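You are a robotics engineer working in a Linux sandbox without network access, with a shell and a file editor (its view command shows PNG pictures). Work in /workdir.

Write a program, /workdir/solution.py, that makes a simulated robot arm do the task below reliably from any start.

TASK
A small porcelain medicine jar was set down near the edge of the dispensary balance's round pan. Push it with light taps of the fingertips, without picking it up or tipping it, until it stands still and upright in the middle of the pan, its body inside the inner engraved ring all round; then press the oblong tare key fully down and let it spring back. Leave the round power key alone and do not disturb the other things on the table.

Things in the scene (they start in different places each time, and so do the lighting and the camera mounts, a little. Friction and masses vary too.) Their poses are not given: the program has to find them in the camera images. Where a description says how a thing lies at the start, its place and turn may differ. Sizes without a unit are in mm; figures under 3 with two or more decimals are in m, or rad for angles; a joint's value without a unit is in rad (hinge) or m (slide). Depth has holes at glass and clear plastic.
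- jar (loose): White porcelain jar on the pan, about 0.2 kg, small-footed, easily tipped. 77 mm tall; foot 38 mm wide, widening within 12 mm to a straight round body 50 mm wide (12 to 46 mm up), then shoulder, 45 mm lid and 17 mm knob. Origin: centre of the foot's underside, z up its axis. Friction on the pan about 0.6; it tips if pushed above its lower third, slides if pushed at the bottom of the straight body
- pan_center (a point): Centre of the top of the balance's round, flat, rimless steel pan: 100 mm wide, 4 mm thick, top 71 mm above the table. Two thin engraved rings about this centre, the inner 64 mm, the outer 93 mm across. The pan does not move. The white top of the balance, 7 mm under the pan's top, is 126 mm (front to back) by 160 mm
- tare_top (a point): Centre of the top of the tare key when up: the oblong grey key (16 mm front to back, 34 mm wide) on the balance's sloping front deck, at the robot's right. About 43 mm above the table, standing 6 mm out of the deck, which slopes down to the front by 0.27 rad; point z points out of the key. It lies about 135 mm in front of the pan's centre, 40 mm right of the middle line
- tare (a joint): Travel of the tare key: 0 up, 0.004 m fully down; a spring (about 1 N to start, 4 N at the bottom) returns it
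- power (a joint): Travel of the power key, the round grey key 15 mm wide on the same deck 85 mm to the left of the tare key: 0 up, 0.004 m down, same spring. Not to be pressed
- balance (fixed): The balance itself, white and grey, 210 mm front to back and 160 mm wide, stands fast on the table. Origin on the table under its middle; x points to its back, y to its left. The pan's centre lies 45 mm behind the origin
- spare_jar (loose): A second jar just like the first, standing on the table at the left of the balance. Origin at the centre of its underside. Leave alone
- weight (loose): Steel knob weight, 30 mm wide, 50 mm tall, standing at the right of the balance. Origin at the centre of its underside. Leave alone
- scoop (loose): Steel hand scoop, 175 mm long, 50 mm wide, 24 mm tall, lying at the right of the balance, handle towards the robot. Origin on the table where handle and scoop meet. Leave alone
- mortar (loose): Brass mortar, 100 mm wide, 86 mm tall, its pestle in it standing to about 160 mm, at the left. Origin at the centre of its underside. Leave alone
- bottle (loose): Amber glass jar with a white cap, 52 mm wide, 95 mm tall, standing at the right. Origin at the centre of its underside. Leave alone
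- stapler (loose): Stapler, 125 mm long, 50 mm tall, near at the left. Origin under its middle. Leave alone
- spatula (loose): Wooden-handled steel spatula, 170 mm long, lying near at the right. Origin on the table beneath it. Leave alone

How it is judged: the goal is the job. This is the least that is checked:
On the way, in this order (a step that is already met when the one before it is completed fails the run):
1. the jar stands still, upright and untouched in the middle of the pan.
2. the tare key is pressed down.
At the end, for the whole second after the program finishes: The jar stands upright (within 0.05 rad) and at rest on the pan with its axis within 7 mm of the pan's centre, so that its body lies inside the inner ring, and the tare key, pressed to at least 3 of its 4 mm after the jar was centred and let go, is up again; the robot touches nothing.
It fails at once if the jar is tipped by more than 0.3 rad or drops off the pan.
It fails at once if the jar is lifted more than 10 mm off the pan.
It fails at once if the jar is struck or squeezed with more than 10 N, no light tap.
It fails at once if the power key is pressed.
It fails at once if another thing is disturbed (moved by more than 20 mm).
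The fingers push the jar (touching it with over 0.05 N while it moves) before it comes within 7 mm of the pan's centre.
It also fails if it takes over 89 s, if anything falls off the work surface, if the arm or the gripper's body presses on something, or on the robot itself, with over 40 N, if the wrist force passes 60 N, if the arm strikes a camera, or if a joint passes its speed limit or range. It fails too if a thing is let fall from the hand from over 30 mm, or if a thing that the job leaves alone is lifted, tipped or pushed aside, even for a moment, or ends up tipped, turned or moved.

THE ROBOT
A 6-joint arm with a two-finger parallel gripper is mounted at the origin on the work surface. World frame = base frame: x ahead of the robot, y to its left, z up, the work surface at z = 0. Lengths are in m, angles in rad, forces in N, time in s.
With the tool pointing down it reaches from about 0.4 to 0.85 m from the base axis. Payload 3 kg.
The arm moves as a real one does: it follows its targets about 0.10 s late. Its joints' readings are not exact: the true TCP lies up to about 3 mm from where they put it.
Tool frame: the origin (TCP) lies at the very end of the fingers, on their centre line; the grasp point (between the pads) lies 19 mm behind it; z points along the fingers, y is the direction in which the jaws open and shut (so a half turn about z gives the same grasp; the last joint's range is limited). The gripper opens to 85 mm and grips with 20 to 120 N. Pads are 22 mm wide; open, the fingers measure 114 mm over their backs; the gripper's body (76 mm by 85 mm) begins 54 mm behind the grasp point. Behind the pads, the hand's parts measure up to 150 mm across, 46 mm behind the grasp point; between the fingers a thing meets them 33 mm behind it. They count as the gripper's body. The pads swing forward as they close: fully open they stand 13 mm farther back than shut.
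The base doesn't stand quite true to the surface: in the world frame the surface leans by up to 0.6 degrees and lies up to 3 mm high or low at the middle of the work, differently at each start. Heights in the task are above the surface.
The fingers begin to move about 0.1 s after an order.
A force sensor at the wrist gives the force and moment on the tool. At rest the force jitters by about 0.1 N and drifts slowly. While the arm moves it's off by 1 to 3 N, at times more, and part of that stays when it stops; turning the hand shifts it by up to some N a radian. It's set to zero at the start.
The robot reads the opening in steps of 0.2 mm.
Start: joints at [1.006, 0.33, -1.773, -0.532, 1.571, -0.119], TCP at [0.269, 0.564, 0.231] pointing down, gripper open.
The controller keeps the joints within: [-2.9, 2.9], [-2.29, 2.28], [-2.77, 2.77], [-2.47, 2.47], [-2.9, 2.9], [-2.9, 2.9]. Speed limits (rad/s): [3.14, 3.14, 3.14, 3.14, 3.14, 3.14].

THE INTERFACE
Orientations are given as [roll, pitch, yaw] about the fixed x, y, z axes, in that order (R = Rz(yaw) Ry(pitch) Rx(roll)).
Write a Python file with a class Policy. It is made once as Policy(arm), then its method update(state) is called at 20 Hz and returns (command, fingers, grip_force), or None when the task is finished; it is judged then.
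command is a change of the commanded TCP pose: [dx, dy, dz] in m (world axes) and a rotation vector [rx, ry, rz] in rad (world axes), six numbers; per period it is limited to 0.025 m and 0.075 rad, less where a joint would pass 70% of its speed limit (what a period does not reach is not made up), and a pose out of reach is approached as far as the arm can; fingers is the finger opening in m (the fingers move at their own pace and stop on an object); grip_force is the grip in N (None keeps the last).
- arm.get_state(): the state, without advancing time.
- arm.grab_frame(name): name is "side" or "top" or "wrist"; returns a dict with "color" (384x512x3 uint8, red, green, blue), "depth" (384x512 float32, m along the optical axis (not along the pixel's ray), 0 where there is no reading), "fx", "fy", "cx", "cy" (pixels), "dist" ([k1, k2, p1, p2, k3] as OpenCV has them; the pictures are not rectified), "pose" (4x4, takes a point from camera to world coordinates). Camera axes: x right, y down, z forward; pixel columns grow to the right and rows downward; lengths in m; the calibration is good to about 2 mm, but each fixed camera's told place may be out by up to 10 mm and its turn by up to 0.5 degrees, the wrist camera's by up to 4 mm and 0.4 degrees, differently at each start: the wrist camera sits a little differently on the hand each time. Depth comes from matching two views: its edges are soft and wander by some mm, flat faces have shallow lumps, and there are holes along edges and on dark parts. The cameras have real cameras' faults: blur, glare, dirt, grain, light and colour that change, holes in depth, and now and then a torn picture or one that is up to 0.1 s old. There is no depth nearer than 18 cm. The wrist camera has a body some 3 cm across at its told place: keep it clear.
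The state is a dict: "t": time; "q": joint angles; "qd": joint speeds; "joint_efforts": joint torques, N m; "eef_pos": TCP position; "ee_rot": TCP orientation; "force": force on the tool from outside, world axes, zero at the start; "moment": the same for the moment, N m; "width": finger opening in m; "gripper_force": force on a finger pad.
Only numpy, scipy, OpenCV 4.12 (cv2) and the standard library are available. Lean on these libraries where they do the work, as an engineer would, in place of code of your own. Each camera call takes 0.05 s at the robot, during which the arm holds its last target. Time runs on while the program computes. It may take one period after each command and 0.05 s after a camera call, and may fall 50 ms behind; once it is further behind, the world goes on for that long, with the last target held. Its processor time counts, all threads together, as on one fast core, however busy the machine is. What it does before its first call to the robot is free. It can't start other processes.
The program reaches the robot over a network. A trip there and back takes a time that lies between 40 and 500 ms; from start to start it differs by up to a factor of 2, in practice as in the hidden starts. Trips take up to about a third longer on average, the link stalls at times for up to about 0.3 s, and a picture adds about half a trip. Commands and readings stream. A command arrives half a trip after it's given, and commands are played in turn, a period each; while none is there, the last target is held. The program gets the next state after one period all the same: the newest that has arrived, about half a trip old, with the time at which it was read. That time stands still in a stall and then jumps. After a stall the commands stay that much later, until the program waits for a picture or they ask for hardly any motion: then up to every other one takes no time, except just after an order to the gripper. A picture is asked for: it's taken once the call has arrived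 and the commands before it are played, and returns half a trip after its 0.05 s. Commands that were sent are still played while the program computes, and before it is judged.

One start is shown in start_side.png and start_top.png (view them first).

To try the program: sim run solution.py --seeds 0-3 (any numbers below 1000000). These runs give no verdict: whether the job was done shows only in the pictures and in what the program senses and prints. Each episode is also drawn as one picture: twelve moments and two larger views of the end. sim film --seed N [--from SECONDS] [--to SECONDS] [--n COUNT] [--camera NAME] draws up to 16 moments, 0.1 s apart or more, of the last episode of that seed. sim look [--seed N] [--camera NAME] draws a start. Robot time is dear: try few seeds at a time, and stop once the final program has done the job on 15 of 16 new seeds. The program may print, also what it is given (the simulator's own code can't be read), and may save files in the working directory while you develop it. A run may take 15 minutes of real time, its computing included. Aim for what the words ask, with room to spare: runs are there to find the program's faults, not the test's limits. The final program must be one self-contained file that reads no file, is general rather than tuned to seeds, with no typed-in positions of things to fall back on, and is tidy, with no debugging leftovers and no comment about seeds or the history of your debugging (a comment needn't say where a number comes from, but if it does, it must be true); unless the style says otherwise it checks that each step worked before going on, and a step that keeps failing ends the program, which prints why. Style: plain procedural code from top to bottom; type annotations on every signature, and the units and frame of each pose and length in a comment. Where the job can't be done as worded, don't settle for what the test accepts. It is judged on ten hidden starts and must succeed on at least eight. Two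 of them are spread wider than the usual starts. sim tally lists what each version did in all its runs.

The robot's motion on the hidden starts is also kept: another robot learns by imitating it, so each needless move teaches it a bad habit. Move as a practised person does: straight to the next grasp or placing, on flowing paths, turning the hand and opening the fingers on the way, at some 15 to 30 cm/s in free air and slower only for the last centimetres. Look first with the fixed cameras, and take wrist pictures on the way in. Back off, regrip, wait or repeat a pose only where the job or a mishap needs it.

View /workdir/start_side.png

View /workdir/start_top.png

```bash
cd /workdir; ls -la; sim --help; sim run --help; sim look --help; sim film --help; nproc; python -V
```

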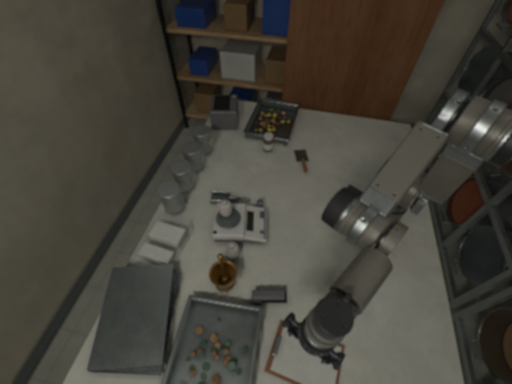

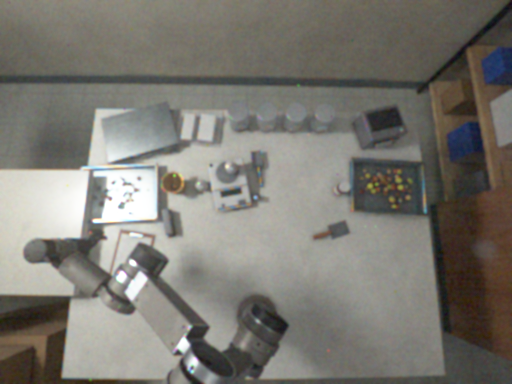

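```text
total 472
drwxr-xr-x  3 agent agent   4096 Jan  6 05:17 .
drwxr-xr-x 23 root  root    4096 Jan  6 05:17 ..
drwxr-xr-x  2 agent agent   4096 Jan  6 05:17 pics
-rw-r--r--  1 agent agent 217179 Jan  1  1970 start_side.png
-rw-r--r--  1 agent agent 249254 Jan  1  1970 start_top.png
usage: sim [-h] {run,look,film,tally} ...

positional arguments:
  {run,look,film,tally}

options:
  -h, --help            show this help message and exit
usage: sim run [-h] [--seeds SEEDS] [--film] program

positional arguments:
  program

options:
  -h, --help     show this help message and exit
  --seeds SEEDS
  --film
usage: sim look [-h] [--seed SEED] [--camera CAMERA]

options:
  -h, --help       show this help message and exit
  --seed SEED
  --camera CAMERA
usage: sim film [-h] [--seed SEED] [--from START] [--to STOP] [--n N]
                [--camera CAMERA]

options:
  -h, --help       show this help message and exit
  --seed SEED
  --from START
  --to STOP
  --n N
  --camera CAMERA
4
Python 3.13.15
```

```bash
cd /workdir; mkdir -p data; cat > grab.py <<'E'
import numpy as np, pickle, os, time
class Policy:
    def __init__(s, arm):
        s.arm=arm
    def update(s, st):
        d={'st':st}
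        for n in ('top','side','wrist'):
            d[n]=s.arm.grab_frame(n)
        k=len([f for f in os.listdir('data') if f.startswith('g')])
        pickle.dump(d,open(f'data/g{k}.pkl','wb'))
        np.set_printoptions(precision=4,suppress=True)
        if k==0:
            print(st)
            for n in ('top','side','wrist'):
                print(n,{a:b for a,b in d[n].items() if a not in('color','depth')})
        print(k, s.arm.get_state()['t'])
        return None
E
sim run grab.py --seeds 0-0; ls data pics; sim tally
```

```text
seed 0: ran (2.63 s)
  peaks (forces smoothed over 0.04 s; joint_speed as a share of its limit): {'wrist_N': 0.02, 'joint_speed': 0.0}
  printed:
    {'t': 0.0, 'q': array([ 1.006 ,  0.3304, -1.7732, -0.5317,  1.5708, -0.1191]), 'qd': array([ 0.0011, -0.0007, -0.0021,  0.0001, -0.002 , -0.0002]), 'joint_efforts': array([ -0.0821, -49.4892,  28.0328,  -5.6373,  -0.011 ,   0.0023]), 'eef_pos': array([0.2694, 0.5637, 0.2308]), 'ee_rot': array([-3.1414,  0.0011,  1.1251]), 'force': array([0., 0., 0.]), 'moment': array([-0.0001, -0.0008,  0.0005]), 'gripper_force': 0.0, 'width': 0.085456}
    top {'fx': 265.8285714285714, 'fy': 265.8285714285714, 'cx': 259.6142857142857, 'cy': 192.64285714285714, 'dist': array([-0.0238,  0.    ,  0.    ,  0.    ,  0.    ]), 'pose': array([[-0.0283, -0.9779,  0.207 ,  0.3007],
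           [-0.9996,  0.0294,  0.002 , -0.0152],
           [-0.0081, -0.2069, -0.9783,  1.1926],
           [ 0.    ,  0.    ,  0.    ,  1.    ]])}
    side {'fx': 267.4285714285714, 'fy': 267.4285714285714, 'cx': 257.1, 'cy': 196.29999999999998, 'dist': array([-0.0298,  0.    ,  0.    ,  0.    ,  0.    ]), 'pose': array([[-0.9705, -0.1959,  0.1403,  0.3743],
           [-0.2404,  0.7515, -0.6143,  0.6915],
           [ 0.0149, -0.6299, -0.7765,  0.954 ],
           [ 0.    ,  0.    ,  0.    ,  1.    ]])}
    wrist {'fx': 214.81066666666666, 'fy': 214.81066666666666, 'cx': 255.5, 'cy': 191.5, 'dist': array([0., 0., 0., 0., 0.]), 'pose': array([[ 0.9022, -0.4082, -0.1391,  0.3035],
           [-0.4313, -0.8549, -0.2883,  0.6379],
           [-0.0012,  0.3201, -0.9474,  0.3725],
           [ 0.    ,  0.    ,  0.    ,  1.    ]])}
    0 1.1917
1 run
data:
g0.pkl

pics:
version 1, grab.py: 1 runs, on seeds 0; peak wrist force 0 N, highest fall 0 mm, largest shift of a thing to be left alone 0 mm
The program as it stands hasn't run.
```

```bash
cd /workdir; sim run grab.py --seeds 1-7 | grep -v peaks; sim look --seed 1; ls pics; cat > v.py <<'E'
import pickle,cv2,numpy as np
def ortho(f,x0=0.3,x1=0.95,y0=-0.45,y1=0.45,res=0.002):
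    pass
rows=[]
for k in range(8):
    d=pickle.load(open(f'data/g{k}.pkl','rb'))
    rows.append(cv2.resize(d['top']['color'][:,:,::-1],None,fx=1,fy=1))
    print(d['top']['pose'][:3,3],d['side']['pose'][:3,3],d['wrist']['pose'][:3,3],d['st']['eef_pos'])
cv2.imwrite('a.png',np.vstack([np.hstack(rows[:3]),np.hstack(rows[3:6]),np.hstack(rows[6:]+[d['wrist']['color'][:,:,::-1]])]))
E
python v.py
```

View /workdir/a.png

```text
seed 1: ran (3.4 s)
  printed:
    3 1.8833
seed 2: ran (2.9 s)
  printed:
    4 1.425
seed 3: ran (2.89 s)
  printed:
    2 1.4333
seed 4: ran (2.98 s)
  printed:
    1 1.5083
seed 5: ran (3.05 s)
  printed:
    7 1.575
seed 6: ran (3.04 s)
  printed:
    6 1.5583
seed 7: ran (2.78 s)
  printed:
    5 1.275
7 run
picture: /workdir/pics/look_1.png
look_1.png
[ 0.300655   -0.01521857  1.19256951] [0.37427087 0.6915024  0.95398703] [0.30345519 0.63794739 0.37252474] [0.26936083 0.56372592 0.23075308]
[ 0.28699394 -0.00804364  1.21388324] [0.39498701 0.68392148 0.97954877] [0.30341265 0.63796909 0.37252649] [0.26929882 0.56373973 0.23072238]
[ 0.29343448 -0.00150332  1.21302424] [0.34414343 0.72175881 0.94795729] [0.30358644 0.63788444 0.37252617] [0.26944374 0.56367001 0.23072162]
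[0.28800833 0.00416439 1.20969988] [0.3817584  0.71124225 0.963039  ] [0.30338824 0.63797917 0.37252633] [0.26928431 0.56375247 0.23072752]
[0.29079115 0.01009996 1.21666998] [0.36943227 0.71026439 0.98886301] [0.30346987 0.63793644 0.37253097] [0.26934696 0.56372388 0.23073035]
[ 0.26819734 -0.01772699  1.19295964] [0.35012947 0.68686475 0.9764923 ] [0.30350953 0.63792578 0.37252805] [0.2694042  0.56370174 0.23073163]
[ 0.32401689 -0.01305714  1.20742676] [0.37950674 0.69943617 0.96853698] [0.30339183 0.63797776 0.37252606] [0.26930825 0.56374018 0.23074426]
[0.2902469  0.00374613 1.19754423] [0.35479179 0.69865551 0.97519162] [0.3034351  0.6379527  0.37252922] [0.26932274 0.56374226 0.23074896]
```

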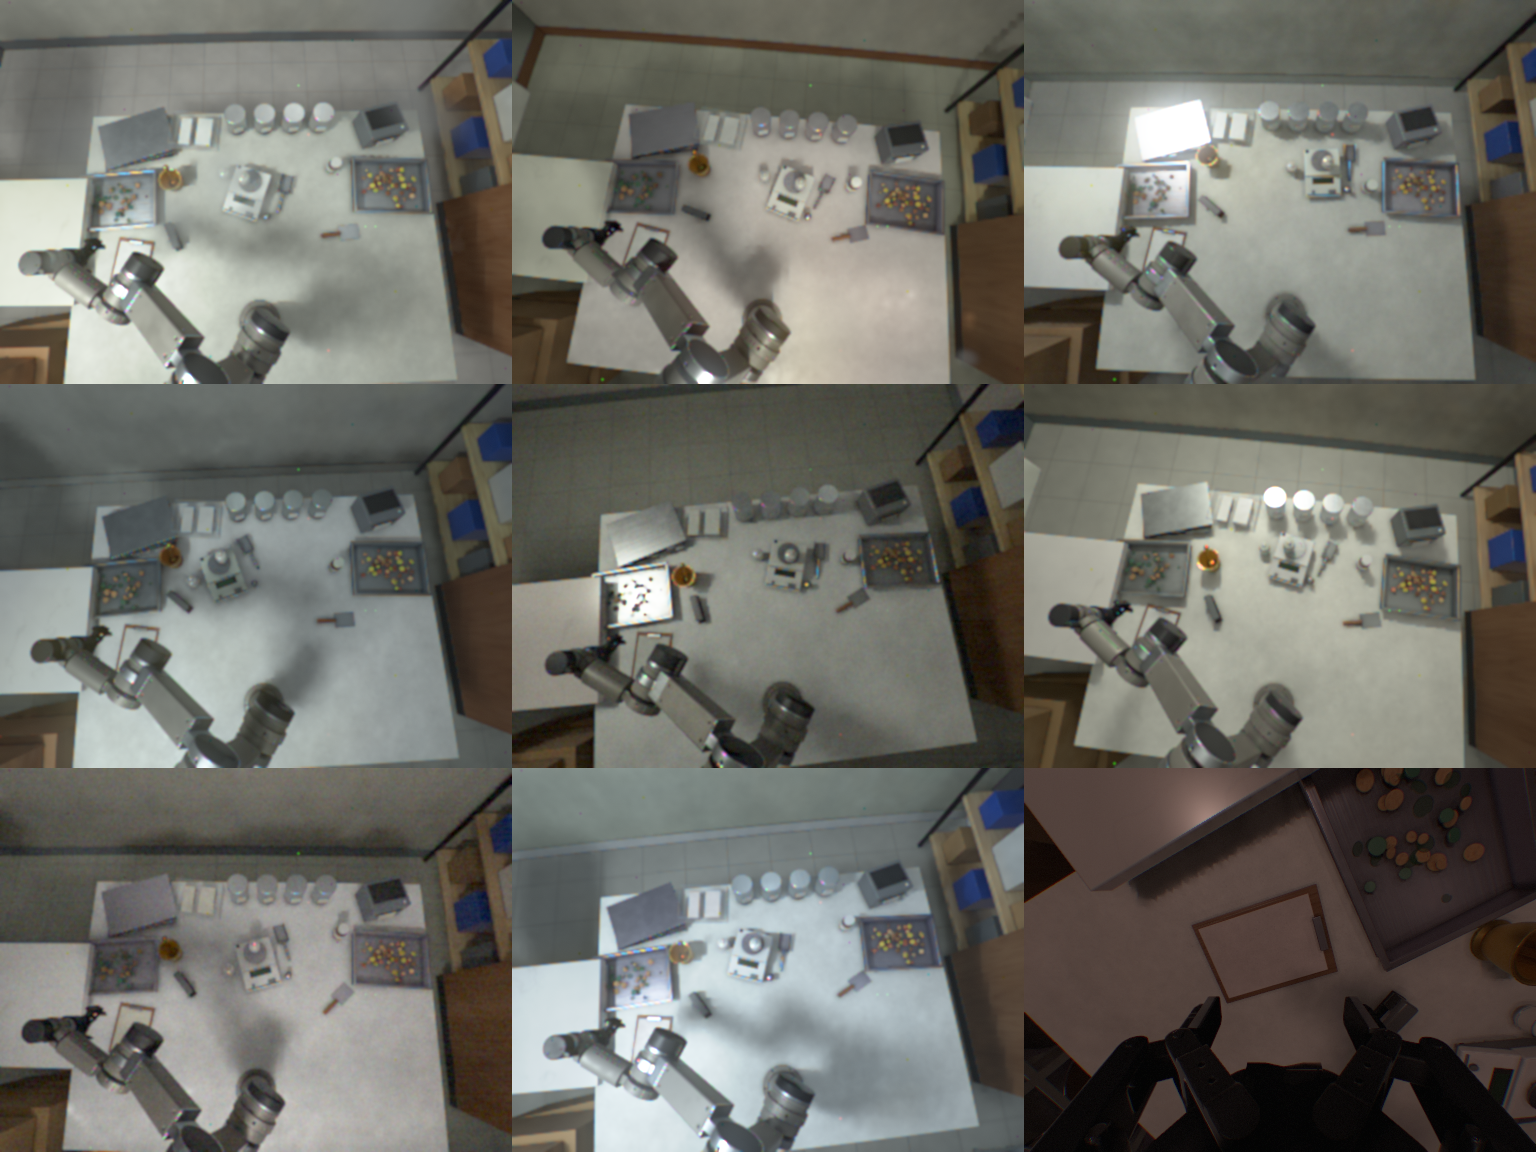

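```bash
cd /workdir; cat > util.py <<'E'
import pickle,cv2,numpy as np
def cloud(f):
    h,w=f['depth'].shape
    K=np.array([[f['fx'],0,f['cx']],[0,f['fy'],f['cy']],[0,0,1]])
    uv=np.stack(np.meshgrid(np.arange(w),np.arange(h)),-1).astype(np.float32).reshape(-1,1,2)
    n=cv2.undistortPoints(uv,K,np.array(f['dist'],float)).reshape(h,w,2)
    P=np.dstack([n,np.ones((h,w))])*f['depth'][...,None]
    T=np.array(f['pose'])
    return P@T[:3,:3].T+T[:3,3]
def hm(f,x0=.35,x1=.85,y0=-.35,y1=.35,res=.004):
    P=cloud(f)[f['depth']>0]
    i=((x1-P[:,0])/res).astype(int); j=((y1-P[:,1])/res).astype(int)
    H=np.full((int((x1-x0)/res),int((y1-y0)/res)),-1.)
    m=(i>=0)&(j>=0)&(i<H.shape[0])&(j<H.shape[1])
    np.maximum.at(H,(i[m],j[m]),P[m,2]); return H
def col(H,a=-.01,b=.16):
    c=cv2.applyColorMap(np.clip((H-a)/(b-a)*255,0,255).astype(np.uint8),cv2.COLORMAP_TURBO); c[H==-1]=0; return c
E
cat > v.py <<'E'
from util import *
r=[]
for k in range(6):
    d=pickle.load(open(f'data/g{k}.pkl','rb'))
    r.append(np.hstack([cv2.resize(col(hm(d[n],res=.005)),None,fx=3,fy=3,interpolation=0) for n in('top','side')]))
cv2.imwrite('a.png',np.hstack([np.vstack(r[:3]),np.vstack(r[3:])]))
E
python v.py
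```

View /workdir/a.png

View /workdir/pics/look_1.png

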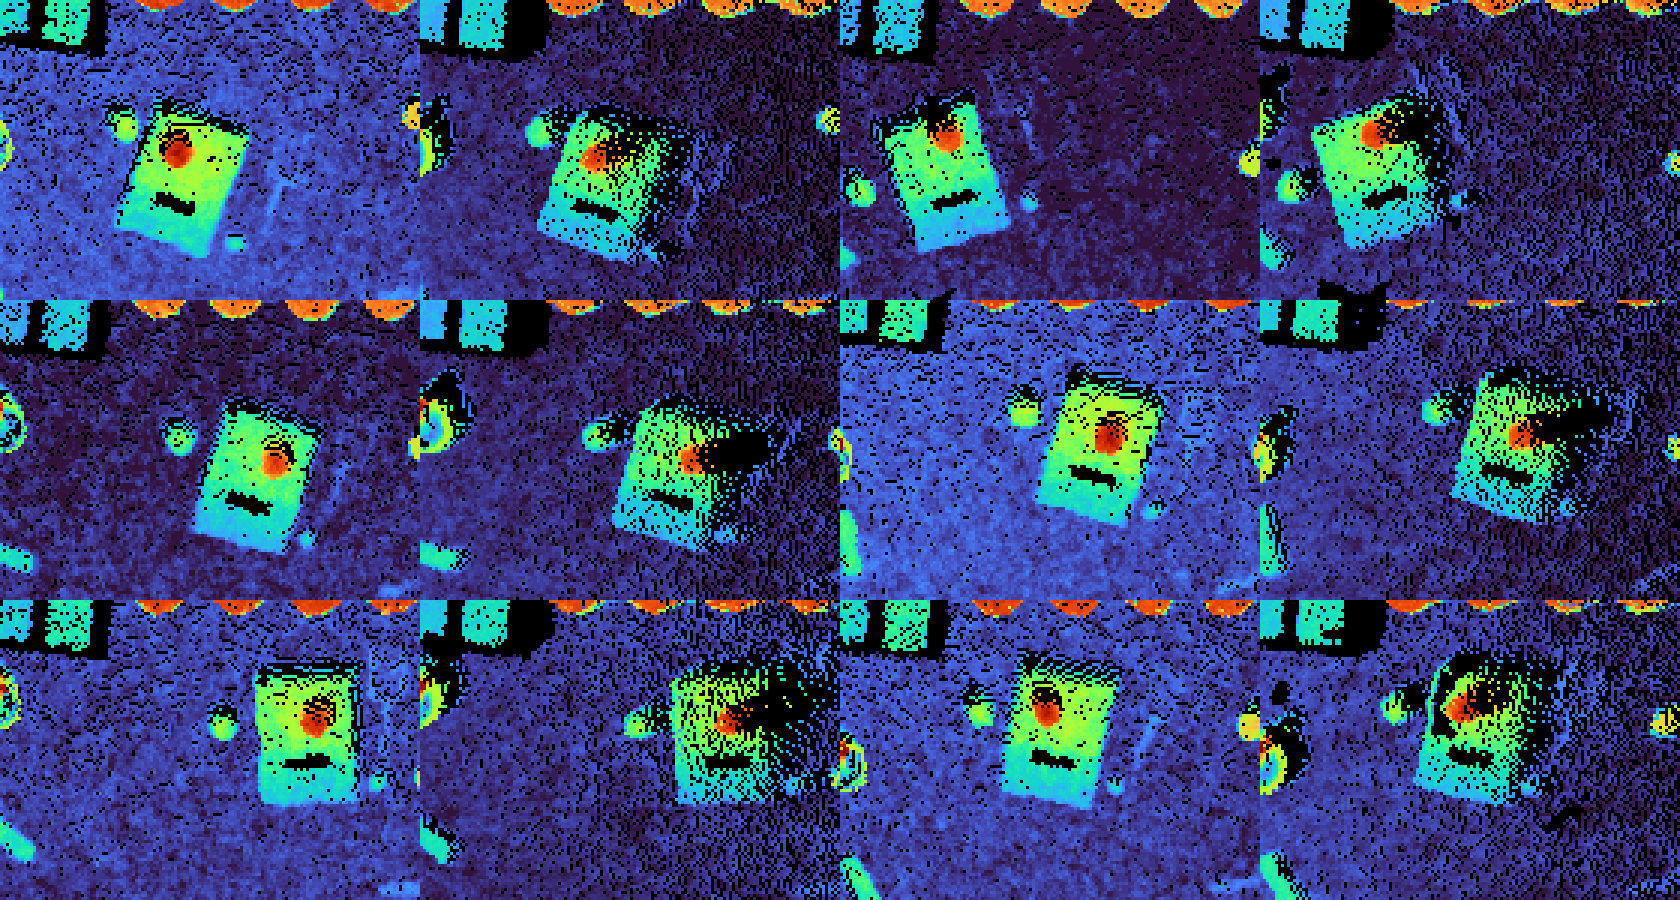

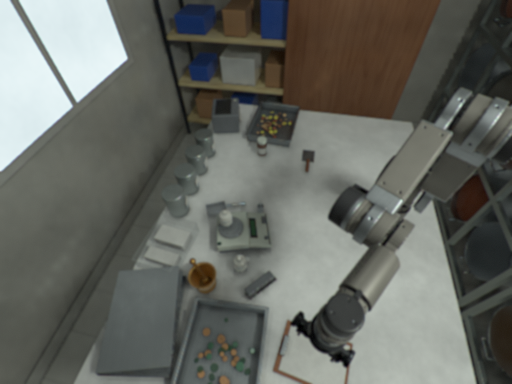

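```bash
cd /workdir; cat > coarse.py <<'E'
from util import *
from scipy.spatial.transform import Rotation as Rot
from scipy import ndimage
import time
def table_plane(P):
    P=P[(abs(P[:,2])<0.025)]
    A=np.c_[P[:,:2],np.ones(len(P))]; keep=np.ones(len(P),bool)
    for tol in (0.012,0.007,0.005):
        c=np.linalg.lstsq(A[keep],P[keep,2],rcond=None)[0]; keep=abs(A@c-P[:,2])<tol
    return c
def model(x,y):
    h=np.where(x>-0.018,0.064,0.037+(x+0.0884)*np.tan(0.27))
    h=np.where(np.hypot(x-0.045,y)<0.05,0.075,h)
    return np.where((abs(x)<0.105)&(abs(y)<0.08),h,0.)
def coarse(f):
    P=cloud(f)[f['depth']>0]
    P=P[(P[:,0]>0.25)&(P[:,0]<0.95)&(abs(P[:,1])<0.45)]
    c=table_plane(P); h=P[:,2]-P[:,:2]@c[:2]-c[2]
    res=.005; o=np.array([.25,-.45])
    ij=((P[:,:2]-o)/res).astype(int); H=np.full((140,180),-1,np.float32)
    np.maximum.at(H,tuple(ij.T),np.clip(h,0,0.08))
    idx=ndimage.distance_transform_edt(H<0,return_distances=False,return_indices=True); H=H[tuple(idx)]
    g=np.arange(-26,27)*res; X,Y=np.meshgrid(g,g,indexing='ij'); best=[]
    for yaw in np.arange(-1.2,1.21,0.04):
        T=model(X*np.cos(yaw)+Y*np.sin(yaw),-X*np.sin(yaw)+Y*np.cos(yaw)).astype(np.float32)
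        s=cv2.matchTemplate(H,T,cv2.TM_CCOEFF_NORMED); i=np.unravel_index(s.argmax(),s.shape)
        best.append((s[i],yaw,o+(np.array(i)+26.5)*res))
    s,yaw,xy=max(best,key=lambda b:b[0])
    pan=xy+0.045*np.array([np.cos(yaw),np.sin(yaw)])
    m=(np.linalg.norm(P[:,:2]-pan,axis=1)<0.07)&(h>0.122)&(h<.17)
    return s,yaw,pan,P[m,:2].mean(0),m.sum(),c
if __name__=='__main__':
    np.set_printoptions(precision=4,suppress=True)
    for k in range(8):
        d=pickle.load(open(f'data/g{k}.pkl','rb'))
        for n in('top','side'):
            t=time.time();s,yaw,pan,jar,m,c=coarse(d[n]); o=jar-pan
            print(k,n,round(s,2),round(yaw,2),pan,o,round(np.hypot(*o),3),m,c,round(time.time()-t,3))
    T=np.eye(4);T[:3,:3]=Rot.from_euler('xyz',d['st']['ee_rot']).as_matrix();T[:3,3]=d['st']['eef_pos']
    print(np.linalg.inv(T)@d['wrist']['pose'])
E
python coarse.py
```

```text
0 top 0.89 -0.36 [0.5946 0.0316] [-0.0018  0.0224] 0.022 84 [-0.0017  0.007   0.0049] 0.059
0 side 0.83 -0.32 [0.5902 0.0283] [-0.0037  0.033 ] 0.033 78 [-0.0064  0.0095 -0.0023] 0.045
1 top 0.9 -0.28 [ 0.6007 -0.0899] [-0.025  -0.0177] 0.031 65 [-0.0085 -0.0014 -0.0008] 0.044
1 side 0.84 -0.32 [ 0.6052 -0.0967] [-0.023  -0.0042] 0.023 54 [-0.0085  0.0028 -0.0001] 0.043
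2 top 0.92 0.04 [ 0.6675 -0.1607] [-0.0252 -0.0127] 0.028 76 [ 0.0077 -0.0028 -0.0036] 0.043
2 side 0.78 0.04 [ 0.6725 -0.1657] [-0.0277  0.0019] 0.028 53 [ 0.0117 -0.006  -0.008 ] 0.043
3 top 0.92 0.32 [0.6052 0.1917] [ 0.0122 -0.0225] 0.026 79 [-0.0106  0.0071 -0.0019] 0.047
3 side 0.87 0.32 [0.6052 0.1667] [ 0.0181 -0.0039] 0.019 94 [-0.0112 -0.0009  0.0018] 0.044
4 top 0.9 -0.28 [ 0.6457 -0.0949] [-0.0297 -0.0022] 0.03 85 [0.0058 0.0076 0.0024] 0.046
4 side 0.84 -0.32 [ 0.6502 -0.0917] [-0.0286  0.0077] 0.03 60 [ 0.0079  0.0108 -0.0073] 0.043
5 top 0.91 -0.2 [ 0.6716 -0.0214] [-0.0125  0.0267] 0.029 62 [ 0.0114  0.0072 -0.0049] 0.045
5 side 0.86 -0.16 [ 0.6769 -0.0297] [-0.0115  0.0447] 0.046 79 [ 0.0055  0.0082 -0.004 ] 0.044
6 top 0.91 0.28 [0.5807 0.0099] [ 0.0137 -0.0009] 0.014 90 [-0.0052 -0.0046  0.0063] 0.047
6 side 0.86 0.28 [0.5807 0.0149] [0.0195 0.0119] 0.023 72 [-0.0009  0.001   0.0092] 0.044
7 top 0.89 -0.36 [0.6196 0.0666] [-0.0271 -0.0124] 0.03 73 [-0.0006  0.0094 -0.0068] 0.045
7 side 0.85 -0.32 [0.6202 0.0683] [-0.0238 -0.0042] 0.024 67 [ 0.0005  0.0128 -0.0001] 0.043
[[-0.0002 -0.9478 -0.319   0.0815]
 [ 1.      0.0002 -0.0011 -0.0012]
 [ 0.0011 -0.319   0.9478 -0.1419]
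 [ 0.      0.      0.      1.    ]]
```

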